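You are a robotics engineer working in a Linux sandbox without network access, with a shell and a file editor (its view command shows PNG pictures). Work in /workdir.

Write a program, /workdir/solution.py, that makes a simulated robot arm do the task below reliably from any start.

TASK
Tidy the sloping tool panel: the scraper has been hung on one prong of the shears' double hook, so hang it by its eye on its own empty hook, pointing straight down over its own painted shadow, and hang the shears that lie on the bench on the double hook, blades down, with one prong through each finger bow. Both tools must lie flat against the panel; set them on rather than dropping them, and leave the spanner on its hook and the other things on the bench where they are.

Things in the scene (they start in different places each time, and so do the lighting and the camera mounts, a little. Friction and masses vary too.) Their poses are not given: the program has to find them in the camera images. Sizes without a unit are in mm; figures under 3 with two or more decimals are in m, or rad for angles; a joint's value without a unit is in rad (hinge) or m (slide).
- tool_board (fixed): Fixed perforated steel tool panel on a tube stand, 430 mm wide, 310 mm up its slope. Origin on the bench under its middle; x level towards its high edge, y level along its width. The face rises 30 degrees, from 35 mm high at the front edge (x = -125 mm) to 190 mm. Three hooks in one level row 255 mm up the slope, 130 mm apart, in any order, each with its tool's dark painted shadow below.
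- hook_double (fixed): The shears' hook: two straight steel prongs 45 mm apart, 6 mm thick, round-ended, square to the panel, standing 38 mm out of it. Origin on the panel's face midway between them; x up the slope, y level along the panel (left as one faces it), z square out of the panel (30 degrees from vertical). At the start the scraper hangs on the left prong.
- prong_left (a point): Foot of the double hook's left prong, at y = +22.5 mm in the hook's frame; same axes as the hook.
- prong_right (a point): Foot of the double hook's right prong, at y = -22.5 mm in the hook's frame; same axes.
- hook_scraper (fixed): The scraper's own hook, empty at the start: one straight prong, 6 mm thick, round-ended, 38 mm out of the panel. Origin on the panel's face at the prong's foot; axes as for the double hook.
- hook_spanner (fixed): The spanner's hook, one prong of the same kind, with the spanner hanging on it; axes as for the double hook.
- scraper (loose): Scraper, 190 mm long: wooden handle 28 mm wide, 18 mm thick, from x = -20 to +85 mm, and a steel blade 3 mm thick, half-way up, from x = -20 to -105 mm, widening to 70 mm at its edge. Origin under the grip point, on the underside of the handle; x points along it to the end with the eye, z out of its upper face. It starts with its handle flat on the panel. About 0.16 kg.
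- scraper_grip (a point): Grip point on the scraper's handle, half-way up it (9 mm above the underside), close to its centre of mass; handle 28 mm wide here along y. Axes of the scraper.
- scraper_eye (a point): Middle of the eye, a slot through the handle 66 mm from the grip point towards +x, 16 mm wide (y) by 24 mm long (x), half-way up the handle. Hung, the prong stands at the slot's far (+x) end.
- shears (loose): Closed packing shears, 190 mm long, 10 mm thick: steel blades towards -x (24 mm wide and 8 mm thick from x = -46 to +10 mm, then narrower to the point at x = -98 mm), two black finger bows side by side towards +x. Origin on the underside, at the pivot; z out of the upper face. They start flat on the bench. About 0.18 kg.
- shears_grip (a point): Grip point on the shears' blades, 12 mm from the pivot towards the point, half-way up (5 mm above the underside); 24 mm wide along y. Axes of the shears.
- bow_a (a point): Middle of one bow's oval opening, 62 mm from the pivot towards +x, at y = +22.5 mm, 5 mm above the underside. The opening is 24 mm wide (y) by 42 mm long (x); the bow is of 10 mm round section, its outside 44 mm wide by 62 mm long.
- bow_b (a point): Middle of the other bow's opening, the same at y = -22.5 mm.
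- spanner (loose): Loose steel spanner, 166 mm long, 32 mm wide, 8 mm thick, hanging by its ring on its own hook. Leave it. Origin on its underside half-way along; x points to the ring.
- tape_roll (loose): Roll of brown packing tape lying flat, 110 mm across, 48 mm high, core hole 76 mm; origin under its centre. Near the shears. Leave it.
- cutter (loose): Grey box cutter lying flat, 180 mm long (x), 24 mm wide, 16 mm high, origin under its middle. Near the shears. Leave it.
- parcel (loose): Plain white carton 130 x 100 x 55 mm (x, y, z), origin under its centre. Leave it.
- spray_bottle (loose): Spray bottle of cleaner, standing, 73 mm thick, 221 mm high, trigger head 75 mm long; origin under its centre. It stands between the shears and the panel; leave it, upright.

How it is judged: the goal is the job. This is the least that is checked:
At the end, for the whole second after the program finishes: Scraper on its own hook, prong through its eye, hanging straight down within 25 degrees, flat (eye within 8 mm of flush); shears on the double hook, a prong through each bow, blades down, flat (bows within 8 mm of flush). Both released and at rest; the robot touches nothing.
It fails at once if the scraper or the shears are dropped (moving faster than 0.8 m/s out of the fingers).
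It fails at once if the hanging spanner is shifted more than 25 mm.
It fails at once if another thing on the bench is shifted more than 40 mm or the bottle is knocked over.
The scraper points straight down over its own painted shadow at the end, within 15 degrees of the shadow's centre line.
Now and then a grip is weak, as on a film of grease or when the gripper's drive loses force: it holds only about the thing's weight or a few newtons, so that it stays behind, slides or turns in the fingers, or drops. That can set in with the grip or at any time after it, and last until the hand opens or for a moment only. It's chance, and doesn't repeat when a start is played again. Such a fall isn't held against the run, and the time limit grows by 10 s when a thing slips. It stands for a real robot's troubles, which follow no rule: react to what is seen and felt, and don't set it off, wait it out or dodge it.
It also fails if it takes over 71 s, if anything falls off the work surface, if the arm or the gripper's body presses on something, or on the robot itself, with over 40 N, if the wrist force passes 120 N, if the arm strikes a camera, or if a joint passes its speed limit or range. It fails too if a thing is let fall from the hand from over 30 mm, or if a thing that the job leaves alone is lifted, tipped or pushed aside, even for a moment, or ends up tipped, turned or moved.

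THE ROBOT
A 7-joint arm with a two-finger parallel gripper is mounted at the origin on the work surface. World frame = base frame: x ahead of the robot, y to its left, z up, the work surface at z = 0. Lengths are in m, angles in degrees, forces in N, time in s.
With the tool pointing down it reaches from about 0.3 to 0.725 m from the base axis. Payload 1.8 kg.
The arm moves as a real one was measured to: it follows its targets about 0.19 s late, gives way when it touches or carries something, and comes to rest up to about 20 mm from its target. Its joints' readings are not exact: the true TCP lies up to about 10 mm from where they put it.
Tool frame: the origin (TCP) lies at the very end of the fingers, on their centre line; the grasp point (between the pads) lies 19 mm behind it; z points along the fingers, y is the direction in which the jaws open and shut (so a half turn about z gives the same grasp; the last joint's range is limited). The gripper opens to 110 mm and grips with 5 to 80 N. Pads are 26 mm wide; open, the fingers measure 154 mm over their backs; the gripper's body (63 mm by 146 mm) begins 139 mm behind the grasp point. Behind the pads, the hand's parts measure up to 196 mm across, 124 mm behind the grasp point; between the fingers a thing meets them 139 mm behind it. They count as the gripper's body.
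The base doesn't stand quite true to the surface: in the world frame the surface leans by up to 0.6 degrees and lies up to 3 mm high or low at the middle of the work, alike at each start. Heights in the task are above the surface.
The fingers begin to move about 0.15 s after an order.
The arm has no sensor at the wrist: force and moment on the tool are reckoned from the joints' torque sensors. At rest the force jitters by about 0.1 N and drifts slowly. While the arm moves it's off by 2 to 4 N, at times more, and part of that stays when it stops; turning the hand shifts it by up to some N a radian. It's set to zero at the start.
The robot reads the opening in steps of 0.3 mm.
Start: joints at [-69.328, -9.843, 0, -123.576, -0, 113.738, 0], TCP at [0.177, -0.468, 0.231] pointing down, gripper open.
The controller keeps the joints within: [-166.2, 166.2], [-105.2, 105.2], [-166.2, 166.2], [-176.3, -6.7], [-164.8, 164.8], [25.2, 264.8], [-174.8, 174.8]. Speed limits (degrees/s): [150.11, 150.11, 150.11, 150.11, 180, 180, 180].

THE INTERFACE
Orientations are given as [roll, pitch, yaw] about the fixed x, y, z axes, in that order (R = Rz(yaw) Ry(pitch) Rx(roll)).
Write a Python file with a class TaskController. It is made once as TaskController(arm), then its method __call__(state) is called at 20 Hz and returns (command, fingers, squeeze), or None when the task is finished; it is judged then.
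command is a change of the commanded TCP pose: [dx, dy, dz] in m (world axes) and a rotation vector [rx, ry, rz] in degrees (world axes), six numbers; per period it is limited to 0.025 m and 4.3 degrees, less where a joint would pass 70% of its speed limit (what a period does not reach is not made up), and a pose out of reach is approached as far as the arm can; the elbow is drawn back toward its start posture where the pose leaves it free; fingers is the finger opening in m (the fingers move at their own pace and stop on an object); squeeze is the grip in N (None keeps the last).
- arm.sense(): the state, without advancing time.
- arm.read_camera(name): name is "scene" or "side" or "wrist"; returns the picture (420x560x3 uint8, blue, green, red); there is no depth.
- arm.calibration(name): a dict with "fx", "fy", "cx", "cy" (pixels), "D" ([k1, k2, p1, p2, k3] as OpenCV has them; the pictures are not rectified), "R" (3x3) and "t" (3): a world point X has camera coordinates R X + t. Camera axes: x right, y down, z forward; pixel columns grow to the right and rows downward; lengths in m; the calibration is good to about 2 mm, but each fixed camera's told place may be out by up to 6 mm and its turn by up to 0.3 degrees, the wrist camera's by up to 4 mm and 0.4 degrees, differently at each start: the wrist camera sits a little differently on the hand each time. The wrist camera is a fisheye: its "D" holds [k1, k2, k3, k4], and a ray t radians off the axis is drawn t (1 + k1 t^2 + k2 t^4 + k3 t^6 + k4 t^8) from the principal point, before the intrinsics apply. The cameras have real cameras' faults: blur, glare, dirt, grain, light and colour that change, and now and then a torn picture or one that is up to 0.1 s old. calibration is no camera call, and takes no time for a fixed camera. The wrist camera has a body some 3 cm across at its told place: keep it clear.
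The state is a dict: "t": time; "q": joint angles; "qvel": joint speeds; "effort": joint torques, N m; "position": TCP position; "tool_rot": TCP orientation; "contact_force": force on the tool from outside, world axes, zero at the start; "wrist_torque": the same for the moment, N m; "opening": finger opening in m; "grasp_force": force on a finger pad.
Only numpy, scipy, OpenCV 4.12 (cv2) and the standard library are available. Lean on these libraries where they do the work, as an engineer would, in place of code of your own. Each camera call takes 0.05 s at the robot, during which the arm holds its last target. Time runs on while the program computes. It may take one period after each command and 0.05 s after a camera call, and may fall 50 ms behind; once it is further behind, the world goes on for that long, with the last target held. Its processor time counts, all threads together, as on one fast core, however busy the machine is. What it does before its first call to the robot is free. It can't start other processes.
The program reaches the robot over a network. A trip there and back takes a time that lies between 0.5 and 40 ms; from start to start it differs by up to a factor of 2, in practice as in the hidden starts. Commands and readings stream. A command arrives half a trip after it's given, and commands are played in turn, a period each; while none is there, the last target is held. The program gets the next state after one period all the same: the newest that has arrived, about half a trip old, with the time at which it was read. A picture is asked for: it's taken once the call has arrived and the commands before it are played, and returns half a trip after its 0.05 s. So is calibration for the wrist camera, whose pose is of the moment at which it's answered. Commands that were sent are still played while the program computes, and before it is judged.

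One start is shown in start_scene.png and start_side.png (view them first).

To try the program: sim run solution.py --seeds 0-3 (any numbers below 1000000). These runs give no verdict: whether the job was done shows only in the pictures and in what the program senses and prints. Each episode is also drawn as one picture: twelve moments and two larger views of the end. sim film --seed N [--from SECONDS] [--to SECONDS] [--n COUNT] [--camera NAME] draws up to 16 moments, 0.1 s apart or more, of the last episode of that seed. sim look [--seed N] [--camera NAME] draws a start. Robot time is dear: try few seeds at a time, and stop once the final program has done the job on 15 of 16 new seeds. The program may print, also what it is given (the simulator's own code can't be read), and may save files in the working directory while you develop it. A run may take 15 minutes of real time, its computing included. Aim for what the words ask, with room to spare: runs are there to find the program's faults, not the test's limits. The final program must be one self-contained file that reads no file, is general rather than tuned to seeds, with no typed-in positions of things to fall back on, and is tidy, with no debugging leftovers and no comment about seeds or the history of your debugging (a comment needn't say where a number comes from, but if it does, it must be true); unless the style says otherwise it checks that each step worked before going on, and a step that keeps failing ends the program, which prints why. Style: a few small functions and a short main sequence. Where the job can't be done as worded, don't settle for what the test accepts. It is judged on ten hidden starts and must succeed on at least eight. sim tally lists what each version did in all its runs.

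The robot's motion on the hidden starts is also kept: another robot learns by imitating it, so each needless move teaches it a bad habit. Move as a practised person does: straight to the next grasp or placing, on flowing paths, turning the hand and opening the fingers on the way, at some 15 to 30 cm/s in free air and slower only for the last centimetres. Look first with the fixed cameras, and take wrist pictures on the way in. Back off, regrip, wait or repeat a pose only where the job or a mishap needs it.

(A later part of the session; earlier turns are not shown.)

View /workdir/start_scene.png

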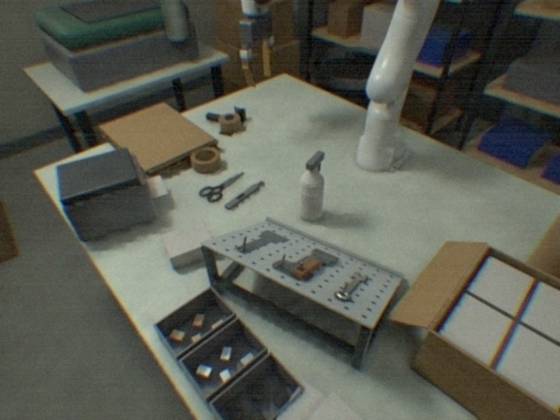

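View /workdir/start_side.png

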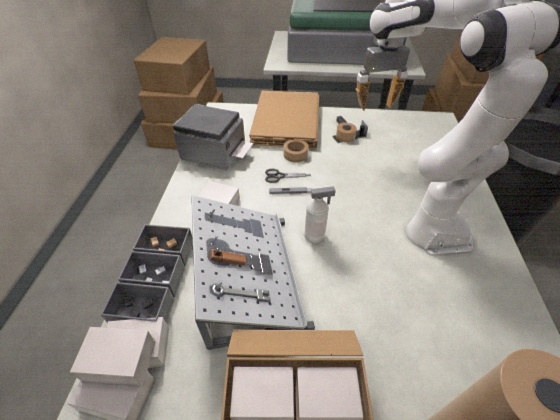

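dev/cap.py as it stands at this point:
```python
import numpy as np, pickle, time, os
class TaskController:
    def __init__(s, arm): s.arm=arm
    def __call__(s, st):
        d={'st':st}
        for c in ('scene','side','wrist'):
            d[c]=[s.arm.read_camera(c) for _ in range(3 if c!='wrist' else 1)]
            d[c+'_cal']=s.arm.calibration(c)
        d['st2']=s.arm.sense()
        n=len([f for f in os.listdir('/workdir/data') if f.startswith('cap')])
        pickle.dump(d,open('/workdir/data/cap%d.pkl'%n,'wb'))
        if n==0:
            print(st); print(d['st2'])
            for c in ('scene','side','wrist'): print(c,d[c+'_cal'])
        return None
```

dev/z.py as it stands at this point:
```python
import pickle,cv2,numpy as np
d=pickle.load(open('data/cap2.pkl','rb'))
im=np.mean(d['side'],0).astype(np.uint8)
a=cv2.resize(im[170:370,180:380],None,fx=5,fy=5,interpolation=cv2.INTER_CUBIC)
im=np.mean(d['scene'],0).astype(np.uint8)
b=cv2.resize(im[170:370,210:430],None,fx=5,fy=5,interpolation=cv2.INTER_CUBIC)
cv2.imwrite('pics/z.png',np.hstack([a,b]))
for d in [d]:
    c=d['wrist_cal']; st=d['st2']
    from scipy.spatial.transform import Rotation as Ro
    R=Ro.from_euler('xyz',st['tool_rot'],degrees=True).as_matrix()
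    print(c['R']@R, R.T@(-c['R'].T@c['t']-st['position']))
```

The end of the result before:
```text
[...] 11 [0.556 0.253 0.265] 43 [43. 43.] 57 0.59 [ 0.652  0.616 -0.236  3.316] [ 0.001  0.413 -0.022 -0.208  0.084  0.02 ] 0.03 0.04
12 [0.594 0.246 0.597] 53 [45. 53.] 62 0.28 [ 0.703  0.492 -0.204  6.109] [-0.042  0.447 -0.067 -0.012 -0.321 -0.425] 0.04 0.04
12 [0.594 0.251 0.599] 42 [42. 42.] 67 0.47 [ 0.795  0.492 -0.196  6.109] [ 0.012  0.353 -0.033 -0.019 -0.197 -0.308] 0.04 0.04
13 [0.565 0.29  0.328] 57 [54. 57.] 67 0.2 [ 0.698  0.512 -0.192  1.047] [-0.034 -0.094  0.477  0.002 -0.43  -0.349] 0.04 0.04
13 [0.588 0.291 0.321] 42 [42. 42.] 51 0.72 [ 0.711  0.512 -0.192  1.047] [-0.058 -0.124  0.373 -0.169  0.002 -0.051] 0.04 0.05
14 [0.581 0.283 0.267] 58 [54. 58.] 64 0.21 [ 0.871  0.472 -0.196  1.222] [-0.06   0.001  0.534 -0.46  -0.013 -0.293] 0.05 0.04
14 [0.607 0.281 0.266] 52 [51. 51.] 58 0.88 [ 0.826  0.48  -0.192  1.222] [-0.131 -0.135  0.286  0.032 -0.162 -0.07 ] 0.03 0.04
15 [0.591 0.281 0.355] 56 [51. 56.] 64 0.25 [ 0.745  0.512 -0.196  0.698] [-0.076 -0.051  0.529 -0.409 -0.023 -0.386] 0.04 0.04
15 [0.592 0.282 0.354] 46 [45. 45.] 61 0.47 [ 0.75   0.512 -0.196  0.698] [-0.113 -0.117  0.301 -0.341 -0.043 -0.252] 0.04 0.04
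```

```bash
cd /workdir; cp dev/v1.py dev/ex.py; cat >> dev/ex.py <<'E'
import pickle,os
DOWN=pose(rotvec=(np.pi,0,0))
def tcp(st):
    T=np.eye(4); T[:3,:3]=Rotation.from_euler('xyz',st['tool_rot'],degrees=True).as_matrix(); T[:3,3]=st['position']; return T
def diff(A,B): return np.r_[A[:3,3]-B[:3,3],Rotation.from_matrix(A[:3,:3]@B[:3,:3].T).as_rotvec()]
def plus(A,d):
    T=pose(A[:3,3]+d[:3],d[3:]); T[:3,:3]=T[:3,:3]@A[:3,:3]; return T
class TaskController:
    def __init__(s,arm): s.arm=arm; s.g=s.main(); s.log=[]; s.pics=[]; s.f=.06
    def __call__(s,st):
        s.st=st
        o=next(s.g,None)
        if o is None:
            n=len([f for f in os.listdir('/workdir/data') if f.startswith('ex')])
            pickle.dump((s.log,s.pics,s.P,s.sh),open('/workdir/data/ex%d.pkl'%n,'wb'))
        return o
    def step(s,T):
        d=diff(T,s.cmd); s.cmd=T; s.log.append((s.st,T))
        return np.r_[d[:3],np.degrees(d[3:])],s.f,40
    def go(s,ws,v=.3,w=9):
        pts=[np.zeros(6)]; A=s.cmd
        for W in ws:
            d=diff(W,A); n=int(max(np.linalg.norm((d-pts[-1])[:3])/v,np.linalg.norm((d-pts[-1])[3:])/1.0)/.05)+1
            pts+=list(np.linspace(pts[-1],d,n+1)[1:])
        p=np.array([pts[0]]*w+pts+[pts[-1]]*w); k=np.hanning(w+2)[1:-1]; k/=k.sum()
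        for d in np.array([np.convolve(c,k,'valid') for c in p.T]).T[1:]: yield s.step(plus(A,d))
    def hold(s,n):
        for _ in range(n): yield s.step(s.cmd)
    def pic(s,tag):
        a=s.arm.sense(); im=s.arm.read_camera('wrist'); b=s.arm.sense(); c=s.arm.calibration('wrist'); s.pics.append((tag,im,c,a,b,s.arm.sense()))
    def main(s):
        s.cmd=tcp(s.st)
        v=View(s.arm.read_camera('side'),s.arm.calibration('side'))
        s.pic('start')
        P=s.P=face(*find_panel(v)[0]); sl=slots(v,P); i=sl[:,0].argmax(); sl[i,1]=9; j=sl[:,1].argmin()
        sh=s.sh=find_shears(v); S=pose((sh[1],sh[2],0),(0,0,sh[3]))
        yd,ys=(i-1)*.13,(j-1)*.13
        at=lambda y,h:P@pose((.18,y,h))@DOWN
        def up(T,z=.31): T=T.copy(); T[2,3]=z; return T
        yield from s.go([up(s.cmd),up(at(yd,.1)),at(yd+.0225,.1)])
        yield from s.hold(12); s.pic('hover')
        yield from s.go([at(yd+.0225,.045)],.1); yield from s.hold(12); s.pic('low')
        for dy in (.002,.004,.006,.008,.004,0):
            yield from s.go([at(yd+.0225+dy,.045)],.1,3); yield from s.hold(8)
        yield from s.go([at(yd+.0225,.07),at(ys,.07),at(ys,.055)],.2); yield from s.hold(12); s.pic('own')
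        G=S@pose((-.012,0,0))@DOWN
        yield from s.go([up(s.cmd),up(G),up(G,.09)]); yield from s.hold(12); s.pic('shears')
        yield from s.go([up(G,.03)],.1); yield from s.hold(12); s.pic('shearslow')
        f0=s.st['contact_force'][2]
        for k in range(60):
            yield s.step(plus(s.cmd,np.array([0,0,-.001,0,0,0])))
            if s.st['contact_force'][2]-f0>7: break
        yield from s.hold(10); s.pic('touch')
        yield from s.go([up(G,.06)],.1); s.f=0.; yield from s.hold(20); s.pic('closed')
E
sim run dev/ex.py --seeds 0-1; ls pics
cat > dev/plot.py <<'E'
import cv2,numpy as np
def plot(rows,t,name,W=1800,H=230):
    out=[]
    for title,Y in rows:
        Y=np.array(Y,float).reshape(len(t),-1); im=np.full((H,W,3),255,'u1'); lo,hi=np.nanmin(Y),np.nanmax(Y)+1e-9
        X=((t-t[0])/(t[-1]-t[0])*(W-60)+50)
        for s in range(int(t[0])+1,int(t[-1])+1):
            x=int((s-t[0])/(t[-1]-t[0])*(W-60)+50); cv2.line(im,(x,0),(x,H),(225,)*3); cv2.putText(im,str(s),(x,H-3),0,.4,(0,0,0))
        for v in list(np.linspace(lo,hi,5))+([0] if lo<0<hi else []):
            y=int(H-15-(v-lo)/(hi-lo)*(H-30)); cv2.line(im,(50,y),(W,y),(225,)*3 if v else (120,)*3); cv2.putText(im,'%.1f'%v,(0,y+4),0,.4,(0,0,0))
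        for c,y in zip([(0,0,255),(0,160,0),(255,0,0),(0,0,0),(200,0,200),(0,160,200),(160,160,0)],Y.T):
            cv2.polylines(im,[np.c_[X,H-15-(y-lo)/(hi-lo)*(H-30)].astype('i4')],False,c,1,cv2.LINE_AA)
        cv2.putText(im,title,(60,12),0,.5,(0,0,0)); out.append(im)
    cv2.imwrite(name,np.vstack(out))
E
cat > dev/a0.py <<'E'
import sys,pickle; sys.path.insert(0,'dev')
from ex import *; from plot import plot
rows=[];ims=[]
for n in (0,1):
    log,pics,P,sh=pickle.load(open(f'data/ex{n}.pkl','rb'))
    t=np.array([s['t'] for s,_ in log]); e=np.array([diff(tcp(log[min(i+4,len(log)-1)][0]),T) for i,(s,T) in enumerate(log)])
    plot([('pos',[s['position']*1e3 for s,_ in log]),('err',e[:,:3]*1e3),('rot',np.degrees(e[:,3:])),('F',[s['contact_force'] for s,_ in log]),('open',[s['opening']*1e3 for s,_ in log])],t,f'pics/p{n}.png')
    ims+=[p[1] for p in pics[1:7]]
    for p in pics:
        c=p[2]; print(p[0],[round(q['t'],3) for q in p[3:]],p[4]['position'].round(4),(inv(tcp(p[5]))@View(p[1],c).T)[:3,3].round(4))
cv2.imwrite('pics/z.png',np.vstack([np.hstack(ims[i*3:i*3+3]) for i in range(4)]))
E
python3 dev/a0.py
```

View /workdir/pics/z.png

View /workdir/pics/p0.png

```text
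seed 0: ran (25.29 s, 0.07 s of it while the program computed)
  peaks (forces smoothed over 0.04 s; joint_speed as a share of its limit): {'wrist_N': 10.27, 'joint_speed': 0.28}
seed 1: ran (25.12 s, 0.1 s of it while the program computed)
  peaks (forces smoothed over 0.04 s; joint_speed as a share of its limit): {'wrist_N': 9.51, 'joint_speed': 0.27}
seed 0 drawn, picture: /workdir/pics/film_18_0.png
seed 1 drawn, picture: /workdir/pics/film_18_1.png
2 run
film_18_0.png
film_18_1.png
m_scene0.png
m_scene1.png
m_side0.png
m_side1.png
m_wrist0.png
m_wrist1.png
z.png
z2.png
start [0.05, 0.1, 0.1] [ 0.1754 -0.465   0.2269] [ 0.0756  0.0091 -0.2214]
hover [4.975, 5.025, 5.033] [0.5174 0.3756 0.2082] [ 0.0756  0.0091 -0.2214]
low [6.733, 6.783, 6.783] [0.5425 0.3804 0.1582] [ 0.0756  0.0091 -0.2214]
own [13.483, 13.533, 13.533] [0.6086 0.1142 0.1691] [ 0.0756  0.0091 -0.2214]
shears [17.233, 17.283, 17.283] [ 0.438  -0.2349  0.0864] [ 0.0756  0.0091 -0.2214]
shearslow [18.983, 19.033, 19.042] [ 0.4387 -0.2333  0.0298] [ 0.0756  0.0091 -0.2214]
touch [21.642, 21.692, 21.692] [ 0.4403 -0.2335  0.0006] [ 0.0756  0.0091 -0.2214]
closed [23.942, 23.992, 23.992] [ 0.4465 -0.2329  0.0559] [ 0.0756  0.0091 -0.2214]
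start [0.05, 0.1, 0.1] [ 0.1754 -0.465   0.2269] [ 0.0756  0.0091 -0.2214]
hover [4.75, 4.808, 4.808] [0.5418 0.2892 0.2054] [ 0.0756  0.0091 -0.2214]
low [6.458, 6.508, 6.508] [0.5594 0.3018 0.1587] [ 0.0756  0.0091 -0.2214]
own [12.308, 12.358, 12.358] [0.4967 0.3846 0.1689] [ 0.0756  0.0091 -0.2214]
shears [17.058, 17.108, 17.108] [ 0.4999 -0.299   0.084 ] [ 0.0756  0.0091 -0.2214]
shearslow [18.808, 18.867, 18.867] [ 0.5007 -0.2967  0.028 ] [ 0.0756  0.0091 -0.2214]
touch [21.467, 21.517, 21.517] [ 5.014e-01 -2.972e-01  3.000e-04] [ 0.0756  0.0091 -0.2214]
closed [23.767, 23.817, 23.817] [ 0.5065 -0.2997  0.0555] [ 0.0756  0.0091 -0.2214]
```

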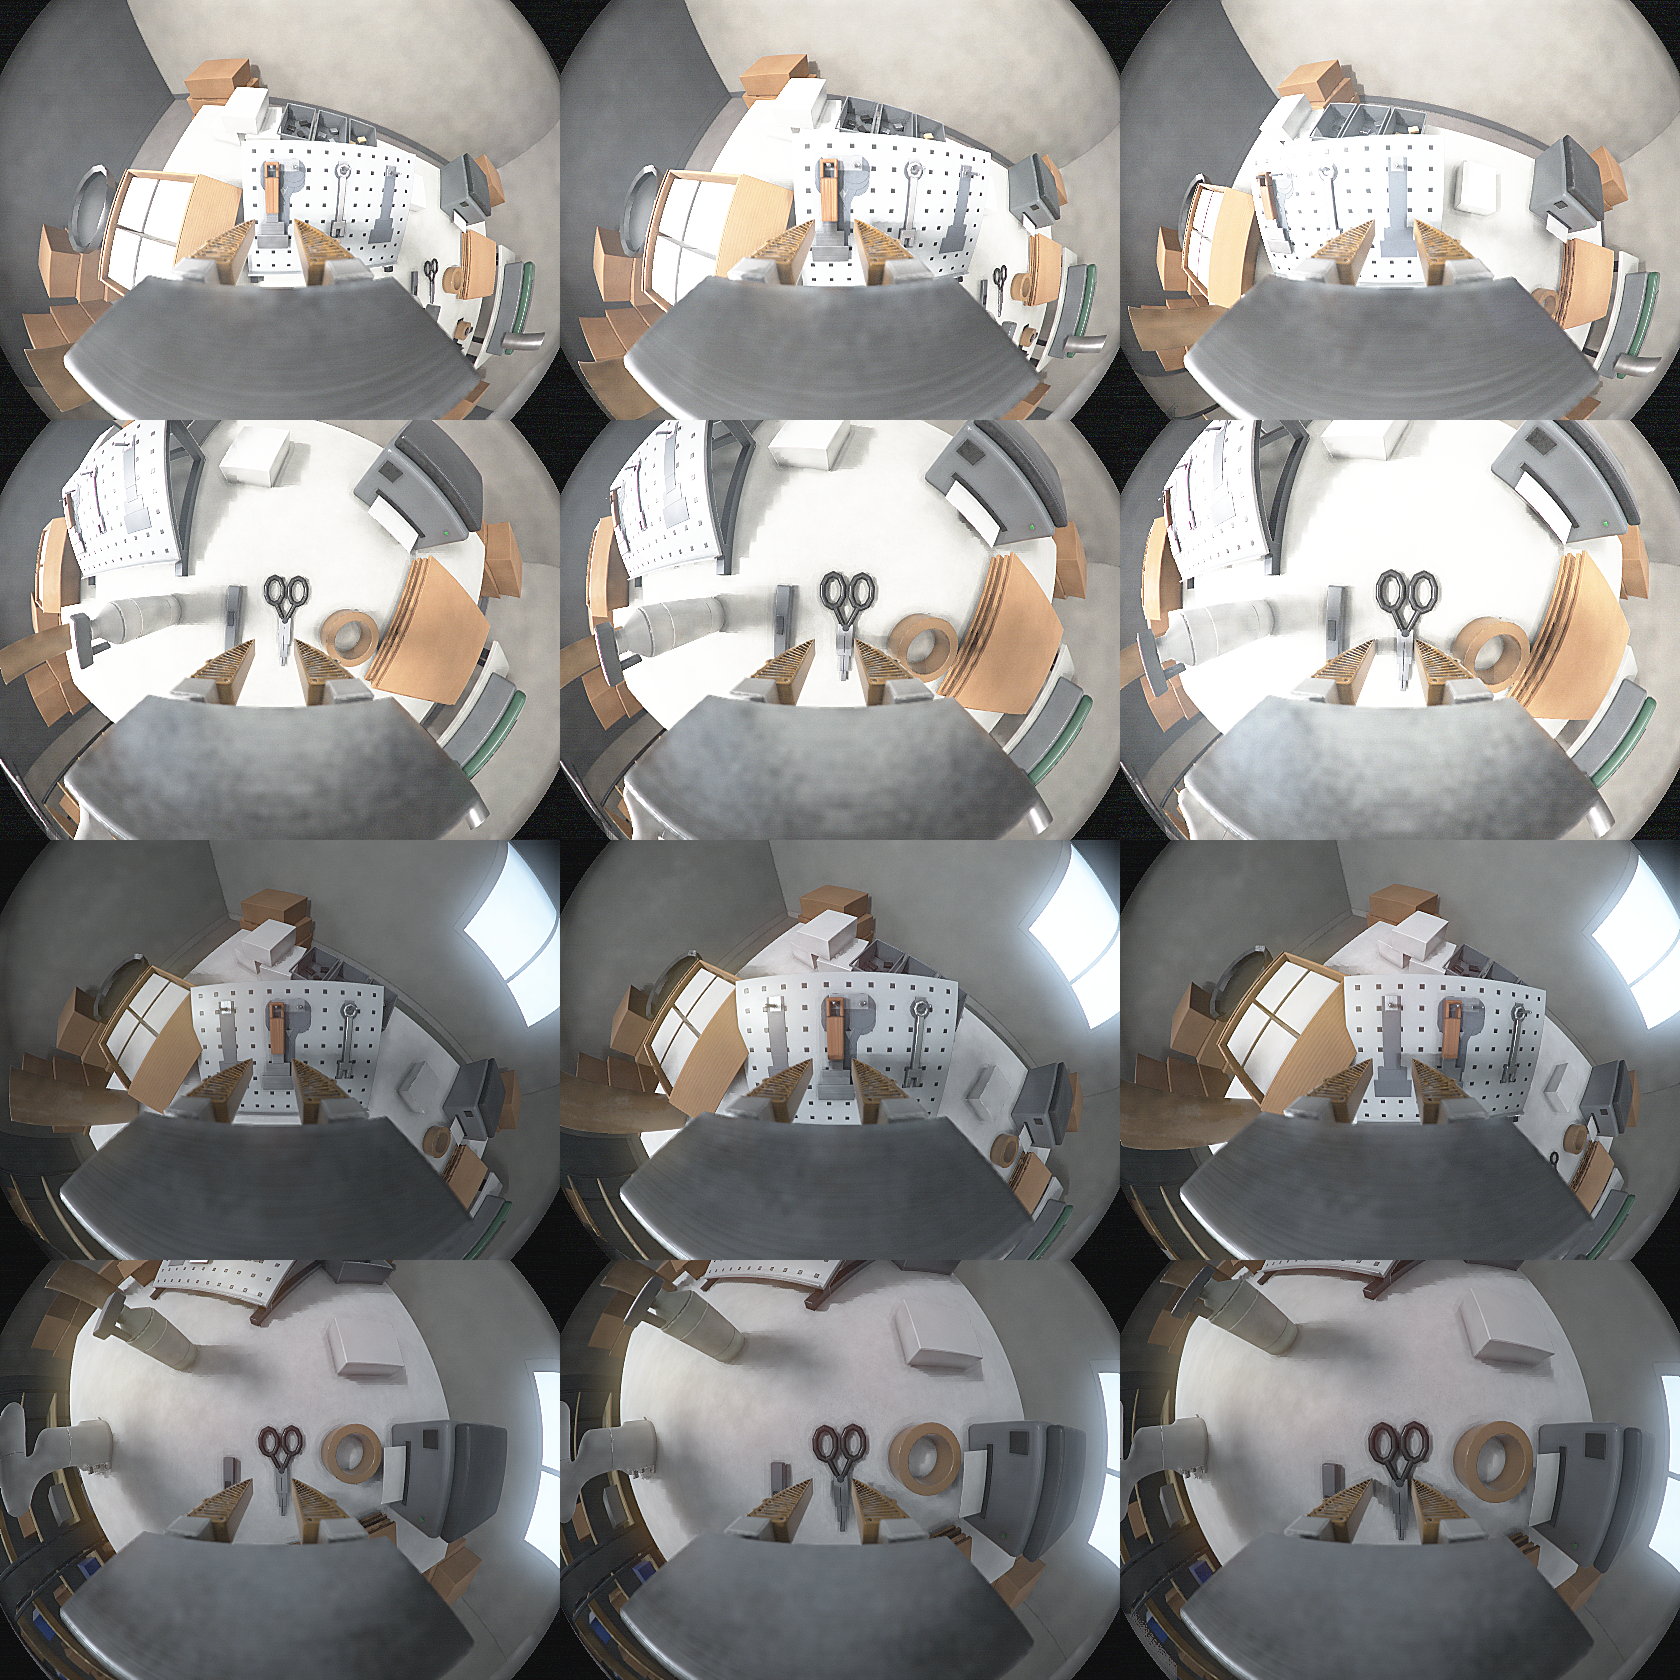

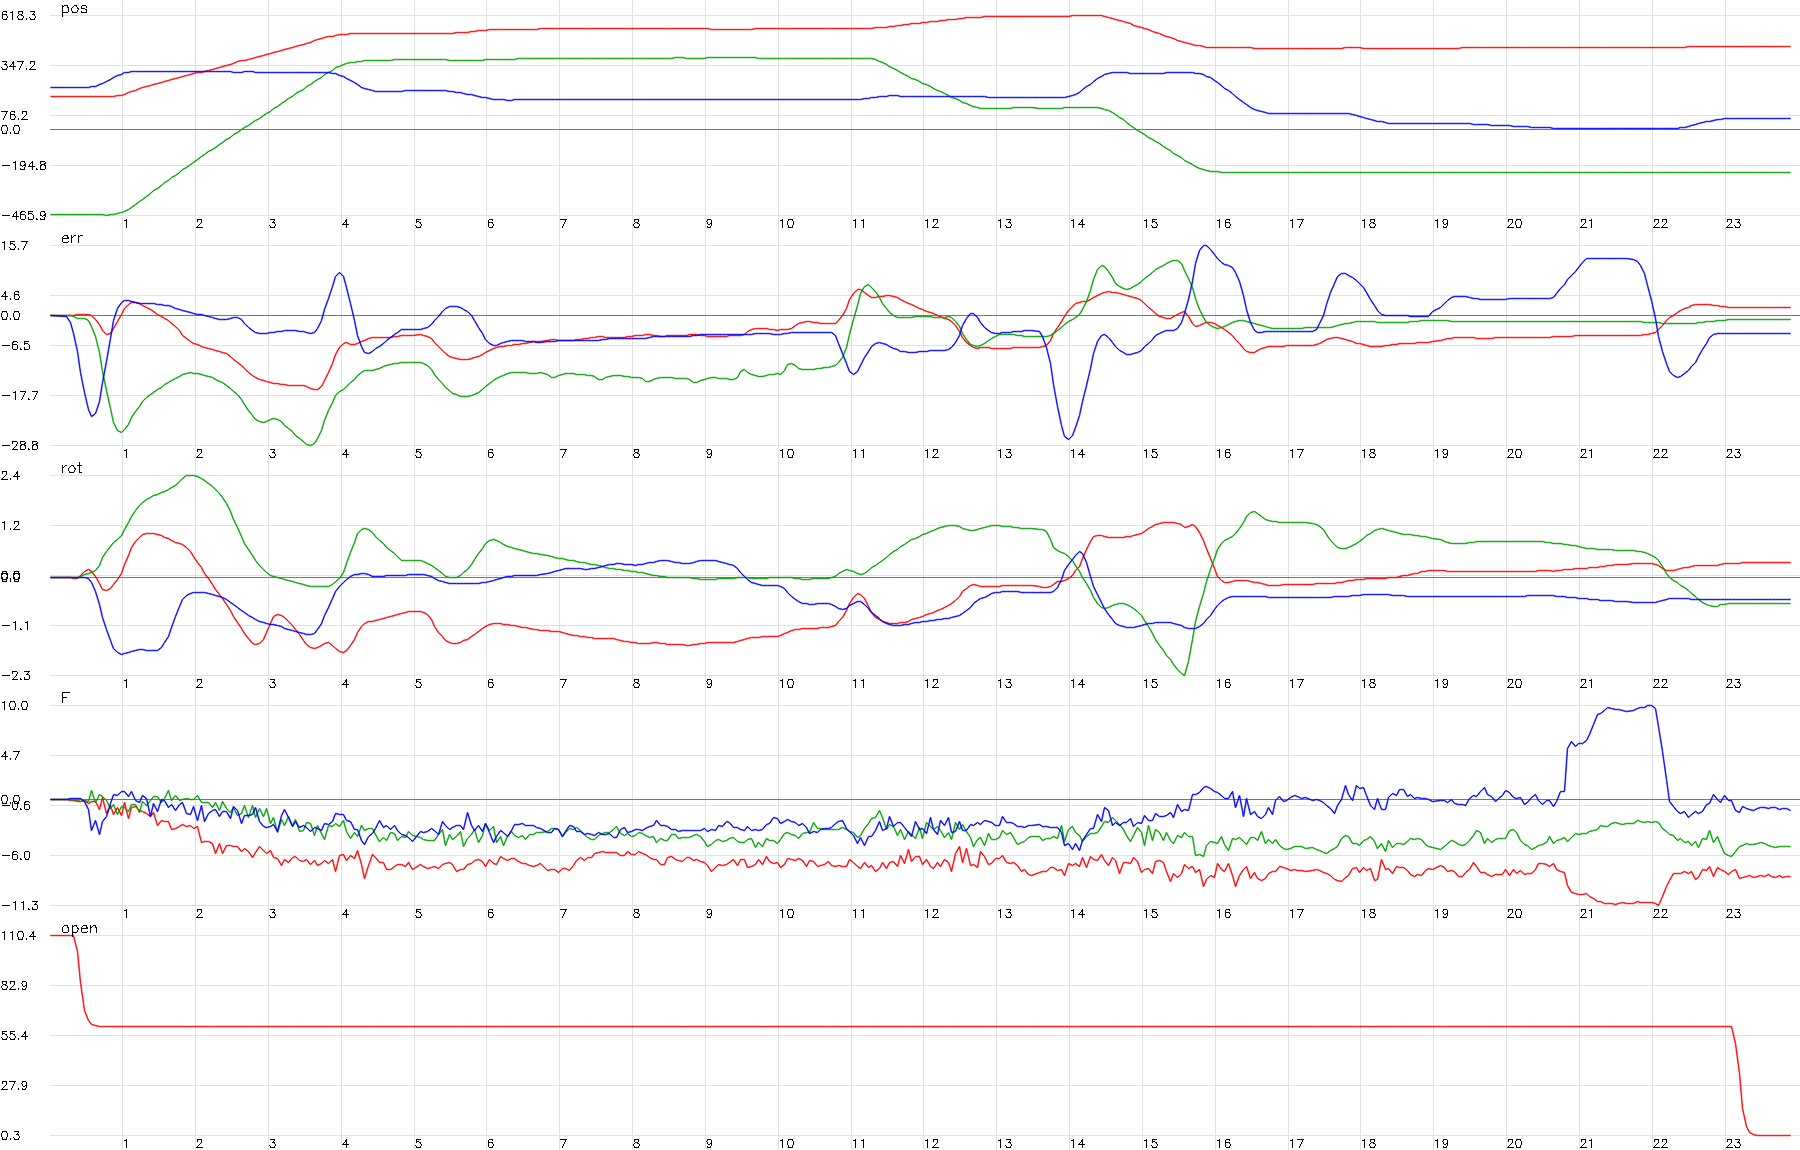

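```bash
cd /workdir; cat > dev/a1.py <<'E'
import sys,pickle; sys.path.insert(0,'dev')
from ex import *; from plot import plot
from scipy.signal import lfilter
np.set_printoptions(precision=4,suppress=True,linewidth=200)
def fit(v,P):
    res=.002; g=v.plan(v.grey,P,(-.01,.32),(-.23,.23),res)
    p=spots(g,1.9)*res+[-.01,-.23]
    ph=np.angle(np.exp(2j*np.pi*(p-HOLES[0,:2])/PITCH).sum(0))/2/np.pi*PITCH
    d,i=cKDTree(HOLES[:,:2]+ph).query(p); k=d<.007
    px=v.project(apply(P,np.c_[p[k],0*d[k]])); H=HOLES[i[k]]
    s=least_squares(lambda q:(v.project(apply(P@pose(q[:3],q[3:6]),H*[q[6],q[6],1]))-px).ravel().tolist()+[1e4*(q[6]-1)],[0,0,0,0,0,0,1],loss='soft_l1',f_scale=.3)
    return P@pose(s.x[:3],s.x[3:6]),k.sum(),np.std(s.fun),s.x
ims=[]
for n in (0,1):
    log,pics,P,sh=pickle.load(open(f'data/ex{n}.pkl','rb'))
    t=np.array([s['t'] for s,_ in log]); U=np.array([T[:3,3] for _,T in log]); Y=np.array([s['position'] for s,_ in log])
    A=np.concatenate([np.c_[np.diff(Y,axis=0)[7:-1,a],np.diff(Y,axis=0)[6:-2,a],np.array([np.diff(U,axis=0)[8-k:len(U)-1-k,a] for k in range(5)]).T] for a in range(3)])
    b=np.concatenate([np.diff(Y,axis=0)[8:,a] for a in range(3)])
    c=np.linalg.lstsq(A,b,rcond=None)[0]; print(c); print('step',lfilter(c[2:],[1,-c[0],-c[1]],np.ones(25)))
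    for a in range(3):
        A=np.array([np.diff(U,axis=0)[20-k:len(U)-1-k,a] for k in range(20)]).T; b=np.diff(Y,axis=0)[20:,a]
        print(np.cumsum(np.linalg.solve(A.T@A+1e-5*np.eye(20),A.T@b)).round(2))
    row=[]
    for p in pics[1:4]:
        v=View(p[1],p[2]); Q,k,sd,x=fit(v,P); print(p[0],k,sd,apply(inv(P)@Q,[.255,0,0])-[.255,0,0],np.degrees(x[3:6]))
        if p[0]!='hover': row.append(cv2.resize(v.plan(v.image,Q,(.03,.31),(-.2,.2),.001),None,fx=2,fy=2)[:800,:560])
    v=View(pics[6][1],pics[6][2])
    row.append(cv2.resize(v.plan(v.image,pose((sh[1],sh[2],.005),(0,0,sh[3])),(-.14,.14),(-.2,.2),.001),None,fx=2,fy=2)[:800,:560])
    row.append(cv2.resize(pics[7][1][130:290,220:332],None,fx=5,fy=5,interpolation=cv2.INTER_CUBIC))
    ims.append(np.hstack(row))
cv2.imwrite('pics/z.png',np.vstack(ims))
E
python3 dev/a1.py
```

View /workdir/pics/z.png

```text
[ 1.5352 -0.6512 -0.0266  0.0558 -0.0426  0.1701 -0.0436]
step [-0.0266 -0.0116 -0.014   0.1428  0.3414  0.5442  0.7262  0.8735  0.9811  1.0504  1.0867  1.0972  1.0899  1.0716  1.0485  1.0247  1.0034  0.9862  0.9735  0.9654  0.9611  0.9598  0.9607  0.9628
  0.9655]
[-0.05  0.08  0.24  0.38  0.5   0.62  0.73  0.84  0.95  1.02  1.05  1.03  1.    0.97  0.93  0.91  0.91  0.93  0.95  0.98]
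[-0.03 -0.05 -0.01  0.13  0.35  0.61  0.81  0.95  1.02  1.05  1.05  1.05  1.05  1.05  1.04  1.02  1.    0.99  0.98  0.99]
[-0.12 -0.05  0.05  0.15  0.29  0.48  0.69  0.86  0.98  1.05  1.07  1.05  1.01  0.99  0.99  1.01  1.02  0.97  0.9   0.97]
hover 58 0.12702453795518676 [ 0.0093 -0.0022  0.0003] [ 0.8925 -0.7471  0.3198]
low 53 0.19284196615015853 [ 0.007  -0.0014 -0.0008] [ 1.029  -0.5929  0.3783]
own 42 0.26306195905989066 [ 0.0056 -0.0074  0.001 ] [ 0.0562 -0.4224  0.5215]
[ 1.556  -0.6672 -0.041   0.0908 -0.0676  0.1734 -0.0474]
step [-0.041  -0.0139 -0.0121  0.1462  0.3438  0.5457  0.7281  0.8772  0.9874  1.0596  1.0982  1.1103  1.1032  1.0842  1.0594  1.0334  1.0095  0.9896  0.9747  0.9648  0.9592  0.9572  0.9578  0.96
  0.9631]
[-0.15 -0.14 -0.09  0.01  0.15  0.3   0.46  0.62  0.78  0.9   0.99  1.03  1.03  1.01  0.96  0.91  0.88  0.86  0.88  0.93]
[-0.13 -0.03  0.09  0.24  0.45  0.66  0.84  0.96  1.02  1.05  1.05  1.05  1.05  1.05  1.03  1.    0.98  0.99  0.99  1.  ]
[-0.14 -0.07  0.03  0.14  0.28  0.48  0.7   0.88  0.99  1.04  1.07  1.07  1.05  1.01  0.97  0.96  0.96  0.99  1.01  0.98]
hover 46 0.2345624115381065 [ 0.0061 -0.0038  0.0026] [-0.3646 -0.4935  0.5336]
low 44 0.24683815887453892 [ 0.0059 -0.0021  0.0024] [-0.2584 -0.4967  0.509 ]
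own 56 0.19152734164301616 [0.008  0.0013 0.0024] [ 0.1937 -0.6986  0.4761]
```

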